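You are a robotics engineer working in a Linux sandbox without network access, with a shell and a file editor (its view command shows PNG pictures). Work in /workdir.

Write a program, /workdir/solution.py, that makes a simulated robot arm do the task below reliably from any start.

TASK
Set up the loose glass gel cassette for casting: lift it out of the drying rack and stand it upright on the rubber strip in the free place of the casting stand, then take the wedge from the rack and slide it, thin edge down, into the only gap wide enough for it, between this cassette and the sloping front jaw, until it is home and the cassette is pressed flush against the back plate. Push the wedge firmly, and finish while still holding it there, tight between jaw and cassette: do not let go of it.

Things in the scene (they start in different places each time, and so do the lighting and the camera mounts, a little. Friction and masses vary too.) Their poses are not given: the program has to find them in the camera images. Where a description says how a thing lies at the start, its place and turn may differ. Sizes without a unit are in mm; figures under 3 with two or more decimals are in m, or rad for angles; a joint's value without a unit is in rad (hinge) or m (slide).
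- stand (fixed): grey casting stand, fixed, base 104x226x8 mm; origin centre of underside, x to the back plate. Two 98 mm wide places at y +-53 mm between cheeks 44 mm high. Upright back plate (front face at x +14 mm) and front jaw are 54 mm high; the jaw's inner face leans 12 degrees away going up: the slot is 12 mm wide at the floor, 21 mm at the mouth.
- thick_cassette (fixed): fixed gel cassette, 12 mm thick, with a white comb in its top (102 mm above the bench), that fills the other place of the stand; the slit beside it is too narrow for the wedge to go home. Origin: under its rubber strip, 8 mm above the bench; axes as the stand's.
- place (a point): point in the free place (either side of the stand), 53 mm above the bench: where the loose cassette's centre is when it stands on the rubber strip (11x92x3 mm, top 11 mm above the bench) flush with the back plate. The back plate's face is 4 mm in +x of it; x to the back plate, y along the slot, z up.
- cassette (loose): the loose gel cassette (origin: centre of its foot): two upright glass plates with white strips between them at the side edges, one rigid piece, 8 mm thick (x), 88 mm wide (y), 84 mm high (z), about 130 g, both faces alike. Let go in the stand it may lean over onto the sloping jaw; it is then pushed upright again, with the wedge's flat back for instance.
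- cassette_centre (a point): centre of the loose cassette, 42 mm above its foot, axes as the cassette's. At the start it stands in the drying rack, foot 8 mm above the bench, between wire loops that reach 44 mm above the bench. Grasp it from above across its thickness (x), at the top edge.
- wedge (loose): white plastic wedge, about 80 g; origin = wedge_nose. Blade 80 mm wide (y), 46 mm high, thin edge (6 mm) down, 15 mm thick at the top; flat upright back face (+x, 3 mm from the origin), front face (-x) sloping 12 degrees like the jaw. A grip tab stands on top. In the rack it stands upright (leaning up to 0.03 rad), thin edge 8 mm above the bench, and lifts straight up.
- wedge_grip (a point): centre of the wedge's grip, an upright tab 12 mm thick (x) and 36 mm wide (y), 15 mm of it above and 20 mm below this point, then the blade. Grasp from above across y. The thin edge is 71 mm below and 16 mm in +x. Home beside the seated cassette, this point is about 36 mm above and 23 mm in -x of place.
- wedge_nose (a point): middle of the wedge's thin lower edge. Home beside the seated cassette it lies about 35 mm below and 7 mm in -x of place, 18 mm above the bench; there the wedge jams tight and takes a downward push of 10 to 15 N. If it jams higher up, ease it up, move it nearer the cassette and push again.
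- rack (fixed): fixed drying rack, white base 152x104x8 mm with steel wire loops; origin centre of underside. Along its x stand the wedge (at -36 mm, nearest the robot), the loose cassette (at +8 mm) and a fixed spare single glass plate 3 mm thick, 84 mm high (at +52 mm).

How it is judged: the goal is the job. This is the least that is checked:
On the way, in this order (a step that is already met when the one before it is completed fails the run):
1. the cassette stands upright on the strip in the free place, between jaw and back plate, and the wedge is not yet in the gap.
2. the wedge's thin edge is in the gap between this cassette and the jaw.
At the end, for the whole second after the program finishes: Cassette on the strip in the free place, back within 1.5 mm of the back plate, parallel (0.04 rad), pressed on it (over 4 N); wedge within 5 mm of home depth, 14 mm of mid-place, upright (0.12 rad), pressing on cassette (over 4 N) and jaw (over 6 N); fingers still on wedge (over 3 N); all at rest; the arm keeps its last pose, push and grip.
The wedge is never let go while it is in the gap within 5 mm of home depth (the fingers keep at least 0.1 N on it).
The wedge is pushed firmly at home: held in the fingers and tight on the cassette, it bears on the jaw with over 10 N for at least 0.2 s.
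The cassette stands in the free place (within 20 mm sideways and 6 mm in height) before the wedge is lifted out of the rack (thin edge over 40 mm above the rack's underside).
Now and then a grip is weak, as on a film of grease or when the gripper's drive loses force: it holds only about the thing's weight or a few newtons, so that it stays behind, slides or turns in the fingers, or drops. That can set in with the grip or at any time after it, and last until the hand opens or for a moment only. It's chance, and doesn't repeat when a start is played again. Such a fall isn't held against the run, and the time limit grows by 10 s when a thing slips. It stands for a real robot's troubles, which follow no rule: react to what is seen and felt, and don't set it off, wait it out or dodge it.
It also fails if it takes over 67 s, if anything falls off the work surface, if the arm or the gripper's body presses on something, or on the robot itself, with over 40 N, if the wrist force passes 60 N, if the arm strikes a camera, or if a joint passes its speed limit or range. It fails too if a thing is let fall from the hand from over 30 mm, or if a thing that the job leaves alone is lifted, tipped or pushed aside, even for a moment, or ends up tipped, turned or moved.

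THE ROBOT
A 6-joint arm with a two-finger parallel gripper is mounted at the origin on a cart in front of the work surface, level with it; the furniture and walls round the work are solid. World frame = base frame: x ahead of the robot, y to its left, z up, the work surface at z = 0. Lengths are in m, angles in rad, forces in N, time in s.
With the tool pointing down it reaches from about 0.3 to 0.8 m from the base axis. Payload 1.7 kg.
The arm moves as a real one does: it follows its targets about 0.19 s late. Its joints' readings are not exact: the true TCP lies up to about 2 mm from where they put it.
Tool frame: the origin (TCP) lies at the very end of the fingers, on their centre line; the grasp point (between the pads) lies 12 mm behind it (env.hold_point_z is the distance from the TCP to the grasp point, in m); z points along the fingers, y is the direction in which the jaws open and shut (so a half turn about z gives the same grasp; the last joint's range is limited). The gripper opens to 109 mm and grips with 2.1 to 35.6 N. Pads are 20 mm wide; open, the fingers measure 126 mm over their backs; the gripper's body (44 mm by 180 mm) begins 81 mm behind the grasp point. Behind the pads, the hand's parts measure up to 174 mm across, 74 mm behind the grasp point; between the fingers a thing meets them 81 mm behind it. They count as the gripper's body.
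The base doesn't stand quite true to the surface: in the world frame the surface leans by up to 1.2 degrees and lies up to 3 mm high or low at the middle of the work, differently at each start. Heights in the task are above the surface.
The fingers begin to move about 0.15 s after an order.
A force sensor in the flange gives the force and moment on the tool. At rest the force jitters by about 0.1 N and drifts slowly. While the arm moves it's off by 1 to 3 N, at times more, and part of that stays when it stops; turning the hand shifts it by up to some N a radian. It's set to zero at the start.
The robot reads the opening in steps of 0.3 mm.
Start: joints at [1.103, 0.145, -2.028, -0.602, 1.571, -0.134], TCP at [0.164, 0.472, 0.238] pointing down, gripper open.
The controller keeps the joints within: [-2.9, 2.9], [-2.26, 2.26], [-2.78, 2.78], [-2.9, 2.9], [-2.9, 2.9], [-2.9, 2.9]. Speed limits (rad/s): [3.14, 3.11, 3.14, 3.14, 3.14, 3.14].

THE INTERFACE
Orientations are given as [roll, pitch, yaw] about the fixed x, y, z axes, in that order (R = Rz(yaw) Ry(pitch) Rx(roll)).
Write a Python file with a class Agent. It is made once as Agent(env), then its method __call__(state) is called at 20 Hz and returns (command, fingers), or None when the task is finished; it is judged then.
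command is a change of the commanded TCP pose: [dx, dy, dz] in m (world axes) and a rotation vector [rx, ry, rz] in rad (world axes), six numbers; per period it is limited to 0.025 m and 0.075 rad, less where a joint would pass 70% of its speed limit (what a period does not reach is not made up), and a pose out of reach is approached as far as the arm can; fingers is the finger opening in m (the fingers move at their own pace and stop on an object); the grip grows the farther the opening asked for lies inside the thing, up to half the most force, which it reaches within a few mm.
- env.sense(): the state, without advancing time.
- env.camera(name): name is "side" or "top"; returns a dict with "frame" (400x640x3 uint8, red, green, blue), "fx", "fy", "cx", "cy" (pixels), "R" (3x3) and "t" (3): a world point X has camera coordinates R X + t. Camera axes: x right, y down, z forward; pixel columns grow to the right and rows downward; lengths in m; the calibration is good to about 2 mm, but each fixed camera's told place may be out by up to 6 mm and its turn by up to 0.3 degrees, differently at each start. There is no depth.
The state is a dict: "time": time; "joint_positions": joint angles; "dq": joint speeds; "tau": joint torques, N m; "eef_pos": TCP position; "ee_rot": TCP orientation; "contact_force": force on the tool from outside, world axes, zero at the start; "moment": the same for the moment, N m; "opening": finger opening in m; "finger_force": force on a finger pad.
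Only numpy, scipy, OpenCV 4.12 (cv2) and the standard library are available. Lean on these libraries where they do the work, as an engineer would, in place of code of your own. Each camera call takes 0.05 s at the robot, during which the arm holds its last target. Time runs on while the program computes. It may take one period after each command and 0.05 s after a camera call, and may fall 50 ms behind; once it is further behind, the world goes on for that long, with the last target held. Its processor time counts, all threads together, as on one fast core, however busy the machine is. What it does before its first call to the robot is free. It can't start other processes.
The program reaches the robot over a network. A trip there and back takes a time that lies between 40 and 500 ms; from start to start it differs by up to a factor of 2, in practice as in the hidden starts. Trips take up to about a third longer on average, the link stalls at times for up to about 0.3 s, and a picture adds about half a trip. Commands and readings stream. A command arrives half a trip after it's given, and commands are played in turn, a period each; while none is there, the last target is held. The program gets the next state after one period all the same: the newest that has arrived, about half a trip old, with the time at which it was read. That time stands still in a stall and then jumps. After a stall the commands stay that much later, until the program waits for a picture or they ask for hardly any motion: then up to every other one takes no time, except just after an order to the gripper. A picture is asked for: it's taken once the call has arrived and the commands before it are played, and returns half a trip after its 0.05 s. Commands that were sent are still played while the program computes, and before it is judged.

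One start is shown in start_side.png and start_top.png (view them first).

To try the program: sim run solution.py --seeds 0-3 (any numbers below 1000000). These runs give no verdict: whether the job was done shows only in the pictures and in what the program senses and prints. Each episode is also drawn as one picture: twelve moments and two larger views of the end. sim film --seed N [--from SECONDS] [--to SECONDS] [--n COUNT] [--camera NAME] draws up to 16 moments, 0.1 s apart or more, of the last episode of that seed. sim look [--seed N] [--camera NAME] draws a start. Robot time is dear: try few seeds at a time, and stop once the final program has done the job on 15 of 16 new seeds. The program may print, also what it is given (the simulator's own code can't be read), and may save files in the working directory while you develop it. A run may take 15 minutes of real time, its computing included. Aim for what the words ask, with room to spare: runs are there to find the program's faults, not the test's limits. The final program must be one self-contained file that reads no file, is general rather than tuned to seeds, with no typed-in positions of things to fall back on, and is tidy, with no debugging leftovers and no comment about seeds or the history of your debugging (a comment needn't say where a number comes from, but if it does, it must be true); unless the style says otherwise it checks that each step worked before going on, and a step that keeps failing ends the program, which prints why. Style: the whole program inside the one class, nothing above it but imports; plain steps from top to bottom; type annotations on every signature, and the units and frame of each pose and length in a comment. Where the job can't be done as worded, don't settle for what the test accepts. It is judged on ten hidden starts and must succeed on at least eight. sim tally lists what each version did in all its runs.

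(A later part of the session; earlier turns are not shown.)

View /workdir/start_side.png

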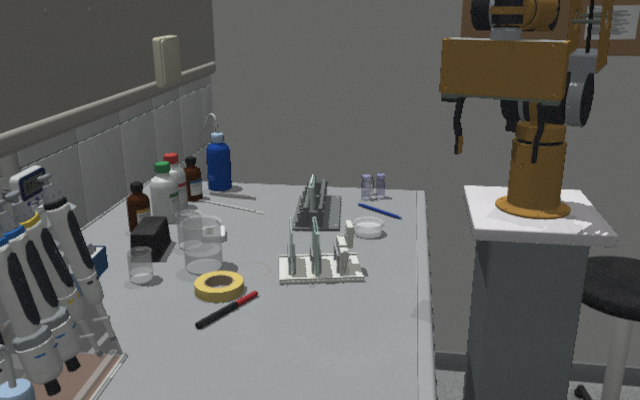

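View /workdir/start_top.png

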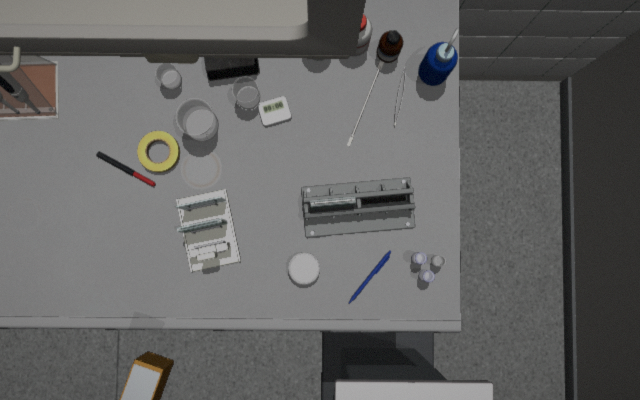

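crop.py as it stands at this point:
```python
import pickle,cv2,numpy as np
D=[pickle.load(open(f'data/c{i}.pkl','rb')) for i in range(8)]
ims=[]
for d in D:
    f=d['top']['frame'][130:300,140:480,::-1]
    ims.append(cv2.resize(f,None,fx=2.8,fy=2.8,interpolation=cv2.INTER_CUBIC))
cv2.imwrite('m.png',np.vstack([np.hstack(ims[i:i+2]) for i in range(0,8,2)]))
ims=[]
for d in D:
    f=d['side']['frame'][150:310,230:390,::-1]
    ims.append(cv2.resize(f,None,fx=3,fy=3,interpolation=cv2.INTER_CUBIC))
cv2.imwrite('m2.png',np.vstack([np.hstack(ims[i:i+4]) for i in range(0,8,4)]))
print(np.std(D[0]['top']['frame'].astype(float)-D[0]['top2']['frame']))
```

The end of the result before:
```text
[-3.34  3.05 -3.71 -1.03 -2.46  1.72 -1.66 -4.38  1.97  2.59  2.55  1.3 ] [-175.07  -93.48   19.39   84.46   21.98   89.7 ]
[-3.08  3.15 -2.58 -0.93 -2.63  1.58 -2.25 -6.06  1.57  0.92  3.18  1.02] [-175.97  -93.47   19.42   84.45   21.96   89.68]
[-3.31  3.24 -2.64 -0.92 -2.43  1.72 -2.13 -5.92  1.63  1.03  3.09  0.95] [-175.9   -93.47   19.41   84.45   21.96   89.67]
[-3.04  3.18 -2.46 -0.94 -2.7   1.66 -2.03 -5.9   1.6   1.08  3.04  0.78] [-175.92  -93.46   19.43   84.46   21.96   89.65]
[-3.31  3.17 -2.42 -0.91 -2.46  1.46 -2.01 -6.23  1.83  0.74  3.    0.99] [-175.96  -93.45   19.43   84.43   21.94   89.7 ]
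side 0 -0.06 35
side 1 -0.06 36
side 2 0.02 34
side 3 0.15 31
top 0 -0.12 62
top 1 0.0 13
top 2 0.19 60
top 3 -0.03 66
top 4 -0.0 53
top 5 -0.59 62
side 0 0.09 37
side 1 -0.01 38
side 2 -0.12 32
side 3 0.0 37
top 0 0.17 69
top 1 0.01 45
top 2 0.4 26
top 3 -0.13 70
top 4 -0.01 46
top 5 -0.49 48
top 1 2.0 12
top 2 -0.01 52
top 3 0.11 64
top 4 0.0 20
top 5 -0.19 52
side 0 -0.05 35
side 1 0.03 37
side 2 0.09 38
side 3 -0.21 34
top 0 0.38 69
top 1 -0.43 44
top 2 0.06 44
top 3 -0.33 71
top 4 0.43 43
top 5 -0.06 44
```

```bash
cd /workdir; cat > vis.py <<'E'
import itertools
from typing import Any, Callable, Generator

import cv2
import numpy as np
from scipy.ndimage import map_coordinates
from scipy.optimize import least_squares
from scipy.spatial.transform import Rotation


class Agent:
    # Colour weights (red, green, blue) that bring out one kind of edge.
    LIGHT = np.array([1, 1, 1]) / 3
    ORANGE = np.array([1, 0, -1]) * 0.7
    GREEN = np.array([-1.5, 2, -0.5])

    @staticmethod
    def pose(shift: Any = (0, 0, 0), turn: Any = (0, 0, 0)) -> np.ndarray:
        """4x4 pose from a shift (mm) and a rotation vector (rad), both in the parent frame."""
        matrix = np.eye(4)
        matrix[:3, :3] = cv2.Rodrigues(np.array(turn, float))[0]
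        matrix[:3, 3] = shift
        return matrix

    def picture(self, name: str, shot: dict, state: dict) -> dict:
        told = np.eye(4)
        told[:3, :3], told[:3, 3] = shot["R"], np.array(shot["t"]) * 1000
        hand = self.pose(state["eef_pos"] * 1000, Rotation.from_euler("xyz", state["ee_rot"]).as_rotvec())
        return {"camera": name, "rgb": shot["frame"].astype(np.float32), "told": told, "hand": hand,
                "focal": np.array([shot["fx"], shot["fy"]]), "centre": np.array([shot["cx"], shot["cy"]])}

    @staticmethod
    def project(picture: dict, view: np.ndarray, points: np.ndarray) -> np.ndarray:
        """Pixels of points (mm, body frame); view is the body's pose in the camera frame (mm)."""
        seen = points @ view[:3, :3].T + view[:3, 3]
        return seen[..., :2] / seen[..., 2:] * picture["focal"] + picture["centre"]

    @staticmethod
    def sample(picture: dict, pixels: np.ndarray) -> np.ndarray:
        """Colours at sub-pixel places."""
        flat = pixels.reshape(pixels.shape[0], -1, 2).astype(np.float32)
        colours = cv2.remap(picture["rgb"], flat, None, cv2.INTER_LINEAR, borderMode=cv2.BORDER_REPLICATE)
        return colours.reshape(*pixels.shape[:-1], 3)

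    def find_bases(self, top: dict, sizes: list) -> list:
        """Coarse [x, y (mm), yaw (rad)] in the world of rectangles of the given sizes (mm) lying 8 mm high."""
        cell = 2.0  # mm
        centre = np.array([520.0, 220.0, 8.0])  # mm, world: middle of the searched part of the bench
        grid = np.stack(np.meshgrid(np.arange(-230, 230, cell), np.arange(-440, 440, cell), [0.0], indexing="ij"), -1)[:, :, 0]
        best = [(0.0, None)] * len(sizes)
        for yaw in np.arange(-0.54, 0.55, 0.03):
            frame = self.pose(centre, (0, 0, yaw))
            flat = np.log(self.sample(top, self.project(top, top["told"] @ frame, grid)) + 10)
            mean = np.full((1, 3), 1 / 12)
            across_x = np.minimum(cv2.transform(np.abs(cv2.Sobel(flat, -1, 0, 1)), mean), 0.15)
            across_y = np.minimum(cv2.transform(np.abs(cv2.Sobel(flat, -1, 1, 0)), mean), 0.15)
            for k, size in enumerate(sizes):
                a, b = round(size[0] / 2 / cell), round(size[1] / 2 / cell)
                ends = cv2.blur(np.maximum(across_x - across_y, 0), (2 * b + 1, 1))
                sides = cv2.blur(np.maximum(across_y - across_x, 0), (1, 2 * a + 1))
                score = ends[2 * a:, b:-b] * ends[:-2 * a, b:-b] * sides[a:-a, 2 * b:] * sides[a:-a, :-2 * b]
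                i, j = np.unravel_index(score.argmax(), score.shape)
                if score[i, j] > best[k][0]:
                    best[k] = (score[i, j], np.r_[(frame[:3, :3] @ grid[i + a, j + b] + centre)[:2], yaw])
        return [(abs(score) ** 0.25, found) for score, found in best]

    def outline(self, picture: dict, view: np.ndarray, xs: tuple, ys: tuple, zs: tuple, colour: np.ndarray) -> list:
        """Silhouette edges of a box (mm, body frame), without those of its face zs[0]."""
        corners = np.array(list(itertools.product(xs, ys, zs)), float)
        hull = corners[cv2.convexHull(self.project(picture, view, corners).astype(np.float32), returnPoints=False)[:, 0]]
        return [(a, b, corners.mean(0), colour) for a, b in zip(hull, np.roll(hull, 1, 0))
                if not a[2] == b[2] == zs[0]]

    def edges(self, body: str, picture: dict, view: np.ndarray) -> list:
        """Edges to look for: (end, end, a point on the side that has more of the colour, colour); mm, body frame."""
        top = picture["camera"] == "top"
        eye = np.linalg.inv(view)[:3, 3]
        found = []
        if body == "hand" and top:  # the white lid inside the orange rim
            for s in (-1, 1):
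                found.append(((-17, 84.5 * s, -176), (17, 84.5 * s, -176), (0, 0, -176), -self.ORANGE))
                found += [((19.5 * s, 35 * u, -176), (19.5 * s, 82 * u, -176), (0, 0, -176), -self.ORANGE) for u in (-1, 1)]
        elif body == "hand":  # the orange face towards the camera, and the upright ends of the silhouette
            x = 22 * np.sign(eye[0])
            found += [((x, -86, z), (x, 86, z), (x, 0, -135), self.ORANGE) for z in (-93.5, -176)]
            found += [e for e in self.outline(picture, view, (-22, 22), (-89.7, 89.7), (-100, -170), self.ORANGE) if e[0][2] != e[1][2]]
        elif body == "rack":  # the white base, whose long sides carry a low rim, and the spare plate
            for s in (-1, 1):
                found.append(((76 * s, -46, 8), (76 * s, 46, 8), (0, 0, 8), self.LIGHT))
                found.append(((-74, 52 * s, 11), (74, 52 * s, 11), (0, 0, 11), self.LIGHT))
            if not top:
                found += self.outline(picture, view, (50.5, 53.5), (-44, 44), (48, 92), self.GREEN)
        elif body == "stand" and top:  # four screw heads and the dark mouth of the slot
            for x, y in itertools.product((-44, 44), (-98, 98)):
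                for u, v in ((4, 0), (-4, 0), (0, 4), (0, -4)):
                    found.append(((x + u - v / 3, y + v - u / 3, 9), (x + u + v / 3, y + v + u / 3, 9), (x, y, 9), self.LIGHT))
            found += [((-7.6, 10 * s, 54), (-7.6, 96 * s, 54), (3, 0, 54), -self.LIGHT) for s in (-1, 1)]
            found.append(((14, 10 * self.side, 54), (14, 96 * self.side, 54), (3, 0, 54), -self.LIGHT))
        elif body == "stand":  # the dark near end of the base, the near cheek, the jaw's top and the thick cassette
            found.append(((-50, 113, 8), (-22, 113, 8), (-36, 0, 8), self.LIGHT))
            found.append(((-50, 113, 0), (50, 113, 0), (0, 113, 8), -self.LIGHT))
            found.append(((-4, 110, 44), (12, 110, 44), (4, 0, 44), self.LIGHT))
            found.append(((-4, 102, 44), (12, 102, 44), (4, 200, 44), self.LIGHT))
            found.append(((-7.6, 10, 54), (-7.6, 108, 54), (-30, 60, 54), self.LIGHT))
            found.append(((14, 10, 54), (14, 108, 54), (30, 60, 54), self.LIGHT))
            found += self.outline(picture, view, (2, 14), (-9 * self.side, -97 * self.side), (58, 95), self.GREEN)
        elif body == "cassette":
            found += self.outline(picture, view, (-4, 4), (-44, 44), (0, 84), self.GREEN)
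            if top:
                y = 44 * np.sign(eye[1])
                found.append(((-3, y, 84), (3, y, 84), (0, 0, 84), self.LIGHT))
        return found

    def match(self, picture: dict, body: str, view: np.ndarray, reach: int) -> dict:
        """Finds a body's edges near where view puts them, after a common shift of up to reach pixels."""
        pieces = []
        for a, b, inside, colour in self.edges(body, picture, view):
            a, b = np.array(a, float), np.array(b, float)
            pa, pb, pi = self.project(picture, view, np.array([a, b, inside], float))
            length = np.linalg.norm(pb - pa)
            normal = np.array([pa[1] - pb[1], pb[0] - pa[0]]) / length
            cuts = np.linspace(a, b, 2 + int(length / 14))
            pieces += [(np.linspace(c, d, 12)[1:-1], normal * np.sign(normal @ (pi - pa)), colour, min(length / 8, 1)) for c, d in zip(cuts, cuts[1:])]
        points, normals, colours, sizes = map(np.array, zip(*pieces))
        pixels = self.project(picture, view, points)

        def contrast(shifts: np.ndarray) -> np.ndarray:
            at = pixels[:, None] + shifts[:, :, None]
            step = 0.7 * normals[:, None, None]
            return np.einsum("psc,pc->ps", (self.sample(picture, at + step) - self.sample(picture, at - step)).mean(2), colours)

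        shifts = np.array(list(itertools.product(range(-reach, reach + 1), repeat=2)), float)
        shift = shifts[np.tanh(contrast(shifts[None]) / 25).sum(0).argmax()]
        offsets = np.linspace(-1.8, 1.8, 19)
        profile = contrast(shift + offsets[None, :, None] * normals[:, None])
        peak = profile.max(1)
        weights = np.maximum(profile - 0.7 * peak[:, None], 0) + 1e-9
        offset = weights @ offsets / weights.sum(1)
        good = (peak > 5) & (np.abs(offset) < 1.4)
        target = pixels.mean(1) + shift + offset[:, None] * normals
        weight = np.sqrt(sizes) * np.minimum(peak / 20, 1) / 0.3
        return {"points": points.mean(1)[good], "normals": normals[good], "target": target[good], "weight": weight[good],
                "share": good.mean(), "shift": shift, "good": good}

    def fit(self, sightings: list, views: Callable, start: np.ndarray, spread: np.ndarray, reach: int, guess=None) -> tuple:
        """Parameters near start (prior: spread) for which views(parameters) explains the (picture, body) sightings."""
        scaled = np.zeros(len(start)) if guess is None else (guess-start)/spread
        for search in (reach, 0, 0):
            matches = [self.match(p, b, v, search) for (p, b), v in zip(sightings, views(start + scaled * spread))]

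            def misfit(x: np.ndarray) -> np.ndarray:
                return np.concatenate([
                    ((self.project(p, v, m["points"]) - m["target"]) * m["normals"]).sum(1) * m["weight"]
                    for (p, _), v, m in zip(sightings, views(start + x * spread), matches)] + [x])

            result = least_squares(misfit, scaled, loss="soft_l1" if search else "cauchy", f_scale=1.5, ftol=1e-3, max_nfev=12)
            scaled = result.x
        self.matches=matches
        return start + scaled * spread, [m["share"] for m in matches]

    def scene(self, x: np.ndarray) -> dict:
        """Poses (mm) from the scene's parameters: each camera's error in its own frame, the fixtures in the world."""
        bench = self.pose((520, 250, x[12]), (x[13], x[14], 0)) @ self.pose((-520, -250, 0))
        return {"top": self.pose(x[0:3], x[3:6]), "side": self.pose(x[6:9], x[9:12]),
                "rack": bench @ self.pose((x[15], x[16], 0), (0, 0, x[17])),
                "stand": bench @ self.pose((x[18], x[19], 0), (0, 0, x[20]))}

    def survey(self, sightings, start):
        spread = np.r_[np.tile([3.5] * 3 + [0.003] * 3, 2), 3, 0.012, 0.012, np.tile([30, 30, 0.1], 2)]
        def views(x):
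            s = self.scene(x)
            return [s[p["camera"]] @ p["told"] @ (p["hand"] if b == "hand" else s[b]) for p, b in sightings]
        x, shares = self.fit(sightings, views, start, spread, 9)
        self.views=views
        return x, shares

    def free_side(self, top, stand):
        line = np.linspace((8, 20, 60), (8, 86, 60), 30)
        light = [self.sample(top, self.project(top, top["told"] @ stand, line * (1, s, 1))).mean() for s in (1, -1)]
        return 1 if light[0] < light[1] else -1
E
cat > tv.py <<'E'
import pickle,time,numpy as np,cv2,collections
from vis import Agent
np.set_printoptions(precision=2,suppress=True,linewidth=200)
D=[pickle.load(open(f'data/c{i}.pkl','rb')) for i in range(8)]
def draw(A,p,items,x0,y0,w,h,k):
    im=cv2.resize(p['rgb'][y0:y0+h,x0:x0+w,::-1].astype(np.uint8),None,fx=k,fy=k,interpolation=cv2.INTER_CUBIC)
    for b,v in items:
        for a,c,_,_ in A.edges(b,p,v):
            u=(A.project(p,v,np.array([a,c],float))-[x0,y0]+.5)*k-.5
            cv2.line(im,*[tuple(np.round(q).astype(int)) for q in u],(0,0,255),1)
    return im
if __name__=='__main__':
  R=collections.defaultdict(list);T=[];S=[]
  for d in D:
    A=Agent();top=A.picture('top',d['top'],d['st']);side=A.picture('side',d['side'],d['st'])
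    t=time.time();(s1,r),(s2,s)=A.find_bases(top,[(152,104),(104,226)]);t1=time.time()
    x0=np.r_[np.zeros(15),r,s];A.side=A.free_side(top,A.scene(x0)['stand'])
    sg=[(top,'rack'),(top,'stand'),(side,'rack'),(side,'stand'),(side,'hand')]
    x,sh=A.survey(sg,x0);print(round(t1-t,2),round(time.time()-t1,2),A.side,np.array(sh),x[12],x[13:15]*1e3,x[15:])
    V=A.views(x)
    for (p,b),v,m in zip(sg,V,A.matches):
        res=((A.project(p,v,m['points'])-m['target'])*m['normals']).sum(1)
        if b!='hand':
            E=A.edges(b,p,v)
            for q,e in zip(m['points'],res):
                dd=[np.linalg.norm(q-a)+np.linalg.norm(q-c)-np.linalg.norm(np.subtract(a,c)) for a,c,_,_ in E];a,c,_,_=E[np.argmin(dd)]
                R[(p['camera'],b,str(np.round(np.add(a,c)/2)))].append(-e)
    sc=A.scene(x);base=sc['rack']@A.pose((8,0,8))
    cs=[(top,'cassette'),(side,'cassette')]
    vw=lambda y:[sc[p['camera']]@p['told']@base@A.pose(y[:3],y[3:]) for p,_ in cs]
    y,sh=A.fit(cs,vw,np.zeros(6),np.array([1,4,.5,.001,.02,.02]),1);print('   cassette',y[:3],y[3:]*1e3,np.array(sh))
    T.append(draw(A,top,[('rack',V[0]),('stand',V[1]),('cassette',vw(y)[0])],140,130,340,140,3))
    S.append(draw(A,side,[('rack',V[2]),('stand',V[3]),('cassette',vw(y)[1])],240,160,140,140,5))
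  for k in sorted(R):print(k,len(R[k]),round(np.median(R[k]),2),round(np.std(R[k]),2))
  cv2.imwrite('m.png',np.vstack([np.hstack(T[i:i+2]) for i in range(0,8,2)]));cv2.imwrite('m2.png',np.vstack([np.hstack(S[i:i+3]) for i in (0,3,5)]))
E
OMP_NUM_THREADS=1 python3 tv.py
```

View /workdir/m2.png

View /workdir/m.png

```text
0.29 0.13 1 [0.95 0.96 0.83 0.94 1.  ] -5.453222126778353 [ 2.81 21.87] [507.87 440.32  -0.22 529.09 188.48   0.22]
   cassette [ 0.69 -0.02  0.03] [-0.    1.44 -2.65] [1. 1.]
0.3 0.1 -1 [1.   1.   0.64 0.93 1.  ] -9.334169556031007 [-4.52  5.97] [484.82 334.87  -0.09 538.28  18.73   0.21]
   cassette [-1.38 -6.14  2.92] [-0.01  2.88  9.57] [1. 1.]
0.29 0.11 1 [1.   0.96 0.87 0.94 0.92] -7.085627961228016 [ 4.96 -4.48] [520.97 397.6   -0.13 525.8   69.53   0.04]
   cassette [ 0.06 -3.17  0.04] [ 0.03 -9.83 -2.46] [1.  0.9]
0.29 0.09 1 [1.   0.96 0.96 0.88 1.  ] -7.47549251061104 [-3.09  0.83] [435.79 448.11   0.22 518.45 122.13  -0.25]
   cassette [0.22 1.85 0.17] [-0.   -3.44 -3.97] [1.  0.8]
0.27 0.1 1 [0.95 0.96 0.96 1.   1.  ] -9.477473141869662 [ 3.09 -3.06] [443.52 482.13   0.26 491.15 190.18  -0.09]
   cassette [ 0.52 -1.96  0.16] [  0.01 -10.11 -15.92] [0.88 0.82]
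0.27 0.12 -1 [1.   1.   0.87 0.94 1.  ] -9.547644737725655 [-3.55 20.87] [486.25 431.81   0.08 520.27 110.25   0.17]
   cassette [-0.07 -3.64  0.15] [-0.02 -2.39  0.86] [0.62 0.9 ]
0.28 0.1 -1 [0.95 1.   0.82 1.   1.  ] -5.923290382995408 [ 5.87 14.96] [513.89 357.73  -0.15 520.51  72.17   0.19]
   cassette [0.41 0.95 0.2 ] [ 0.01  9.42 -2.15] [0.38 0.89]
0.25 0.09 1 [1.   1.   0.96 0.89 0.96] -9.220542250191873 [ -4.6  -14.04] [500.94 347.6    0.3  554.68  81.53  -0.14]
   cassette [0.19 0.27 0.18] [ -0.01  -5.06 -10.11] [0.88 0.78]
('side', 'rack', '[  0. -52.  11.]') 28 0.13 0.49
('side', 'rack', '[ 0. 52. 11.]') 50 -0.0 0.15
('side', 'rack', '[ 50. -44.  70.]') 8 -0.04 0.23
('side', 'rack', '[ 52. -44.  92.]') 6 -0.83 0.42
('side', 'rack', '[ 54. -44.  70.]') 6 -0.03 0.36
('side', 'rack', '[-76.   0.   8.]') 16 0.03 0.17
('side', 'rack', '[50.  0. 92.]') 6 -0.15 0.11
('side', 'rack', '[50. 44. 70.]') 6 0.58 0.35
('side', 'rack', '[54.  0. 92.]') 10 -0.32 0.2
('side', 'rack', '[54. 44. 70.]') 8 0.45 0.33
('side', 'rack', '[76.  0.  8.]') 16 0.11 0.09
('side', 'stand', '[  0. 113.   0.]') 28 0.14 0.38
('side', 'stand', '[  2. -53.  95.]') 1 -0.0 0.0
('side', 'stand', '[  2. -97.  76.]') 8 0.26 0.14
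('side', 'stand', '[  4. 102.  44.]') 8 -0.4 0.25
('side', 'stand', '[  4. 110.  44.]') 8 -0.46 0.32
('side', 'stand', '[  8. -97.  95.]') 5 1.05 0.6
('side', 'stand', '[ 14. -53.  95.]') 2 -0.09 0.03
('side', 'stand', '[ 14. -97.  76.]') 2 0.49 0.25
('side', 'stand', '[ 2. -9. 76.]') 2 0.08 0.18
('side', 'stand', '[ 2. 53. 95.]') 3 -0.11 0.08
('side', 'stand', '[ 2. 97. 76.]') 6 -0.19 0.2
('side', 'stand', '[ 8.  9. 95.]') 3 -0.02 0.32
('side', 'stand', '[-36. 113.   8.]') 8 -0.63 0.44
('side', 'stand', '[-8. 59. 54.]') 12 -0.08 0.27
('side', 'stand', '[14.  9. 76.]') 4 0.17 0.25
('side', 'stand', '[14. -9. 76.]') 8 0.03 0.24
('side', 'stand', '[14. 53. 95.]') 1 -0.23 0.0
('side', 'stand', '[14. 59. 54.]') 12 0.11 0.48
('side', 'stand', '[14. 97. 76.]') 2 -0.25 0.06
('top', 'rack', '[  0. -52.  11.]') 48 -0.05 0.16
('top', 'rack', '[ 0. 52. 11.]') 46 -0.07 0.24
('top', 'rack', '[-76.   0.   8.]') 31 0.3 0.29
('top', 'rack', '[76.  0.  8.]') 32 0.21 0.11
('top', 'stand', '[  44. -102.    9.]') 8 -0.16 0.3
('top', 'stand', '[ -44. -102.    9.]') 8 0.05 0.22
('top', 'stand', '[ -8. -53.  54.]') 32 -0.01 0.09
('top', 'stand', '[ 14. -53.  54.]') 12 -0.3 0.07
('top', 'stand', '[ 40. -98.   9.]') 8 -0.55 0.24
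('top', 'stand', '[ 44. -94.   9.]') 8 0.42 0.29
('top', 'stand', '[ 44. 102.   9.]') 8 -0.18 0.17
('top', 'stand', '[ 48. -98.   9.]') 8 0.63 0.25
('top', 'stand', '[-40.  98.   9.]') 8 1.19 0.21
('top', 'stand', '[-40. -98.   9.]') 7 1.02 0.25
('top', 'stand', '[-44.  94.   9.]') 8 0.56 0.32
('top', 'stand', '[-44. -94.   9.]') 8 0.57 0.24
('top', 'stand', '[-44. 102.   9.]') 8 -0.0 0.21
('top', 'stand', '[-48.  98.   9.]') 5 -1.32 0.09
('top', 'stand', '[-48. -98.   9.]') 8 -1.01 0.23
('top', 'stand', '[-8. 53. 54.]') 32 -0.09 0.1
('top', 'stand', '[14. 53. 54.]') 20 -0.28 0.1
('top', 'stand', '[40. 98.  9.]') 8 -0.58 0.35
('top', 'stand', '[44. 94.  9.]') 8 0.37 0.36
('top', 'stand', '[48. 98.  9.]') 8 0.76 0.42
```

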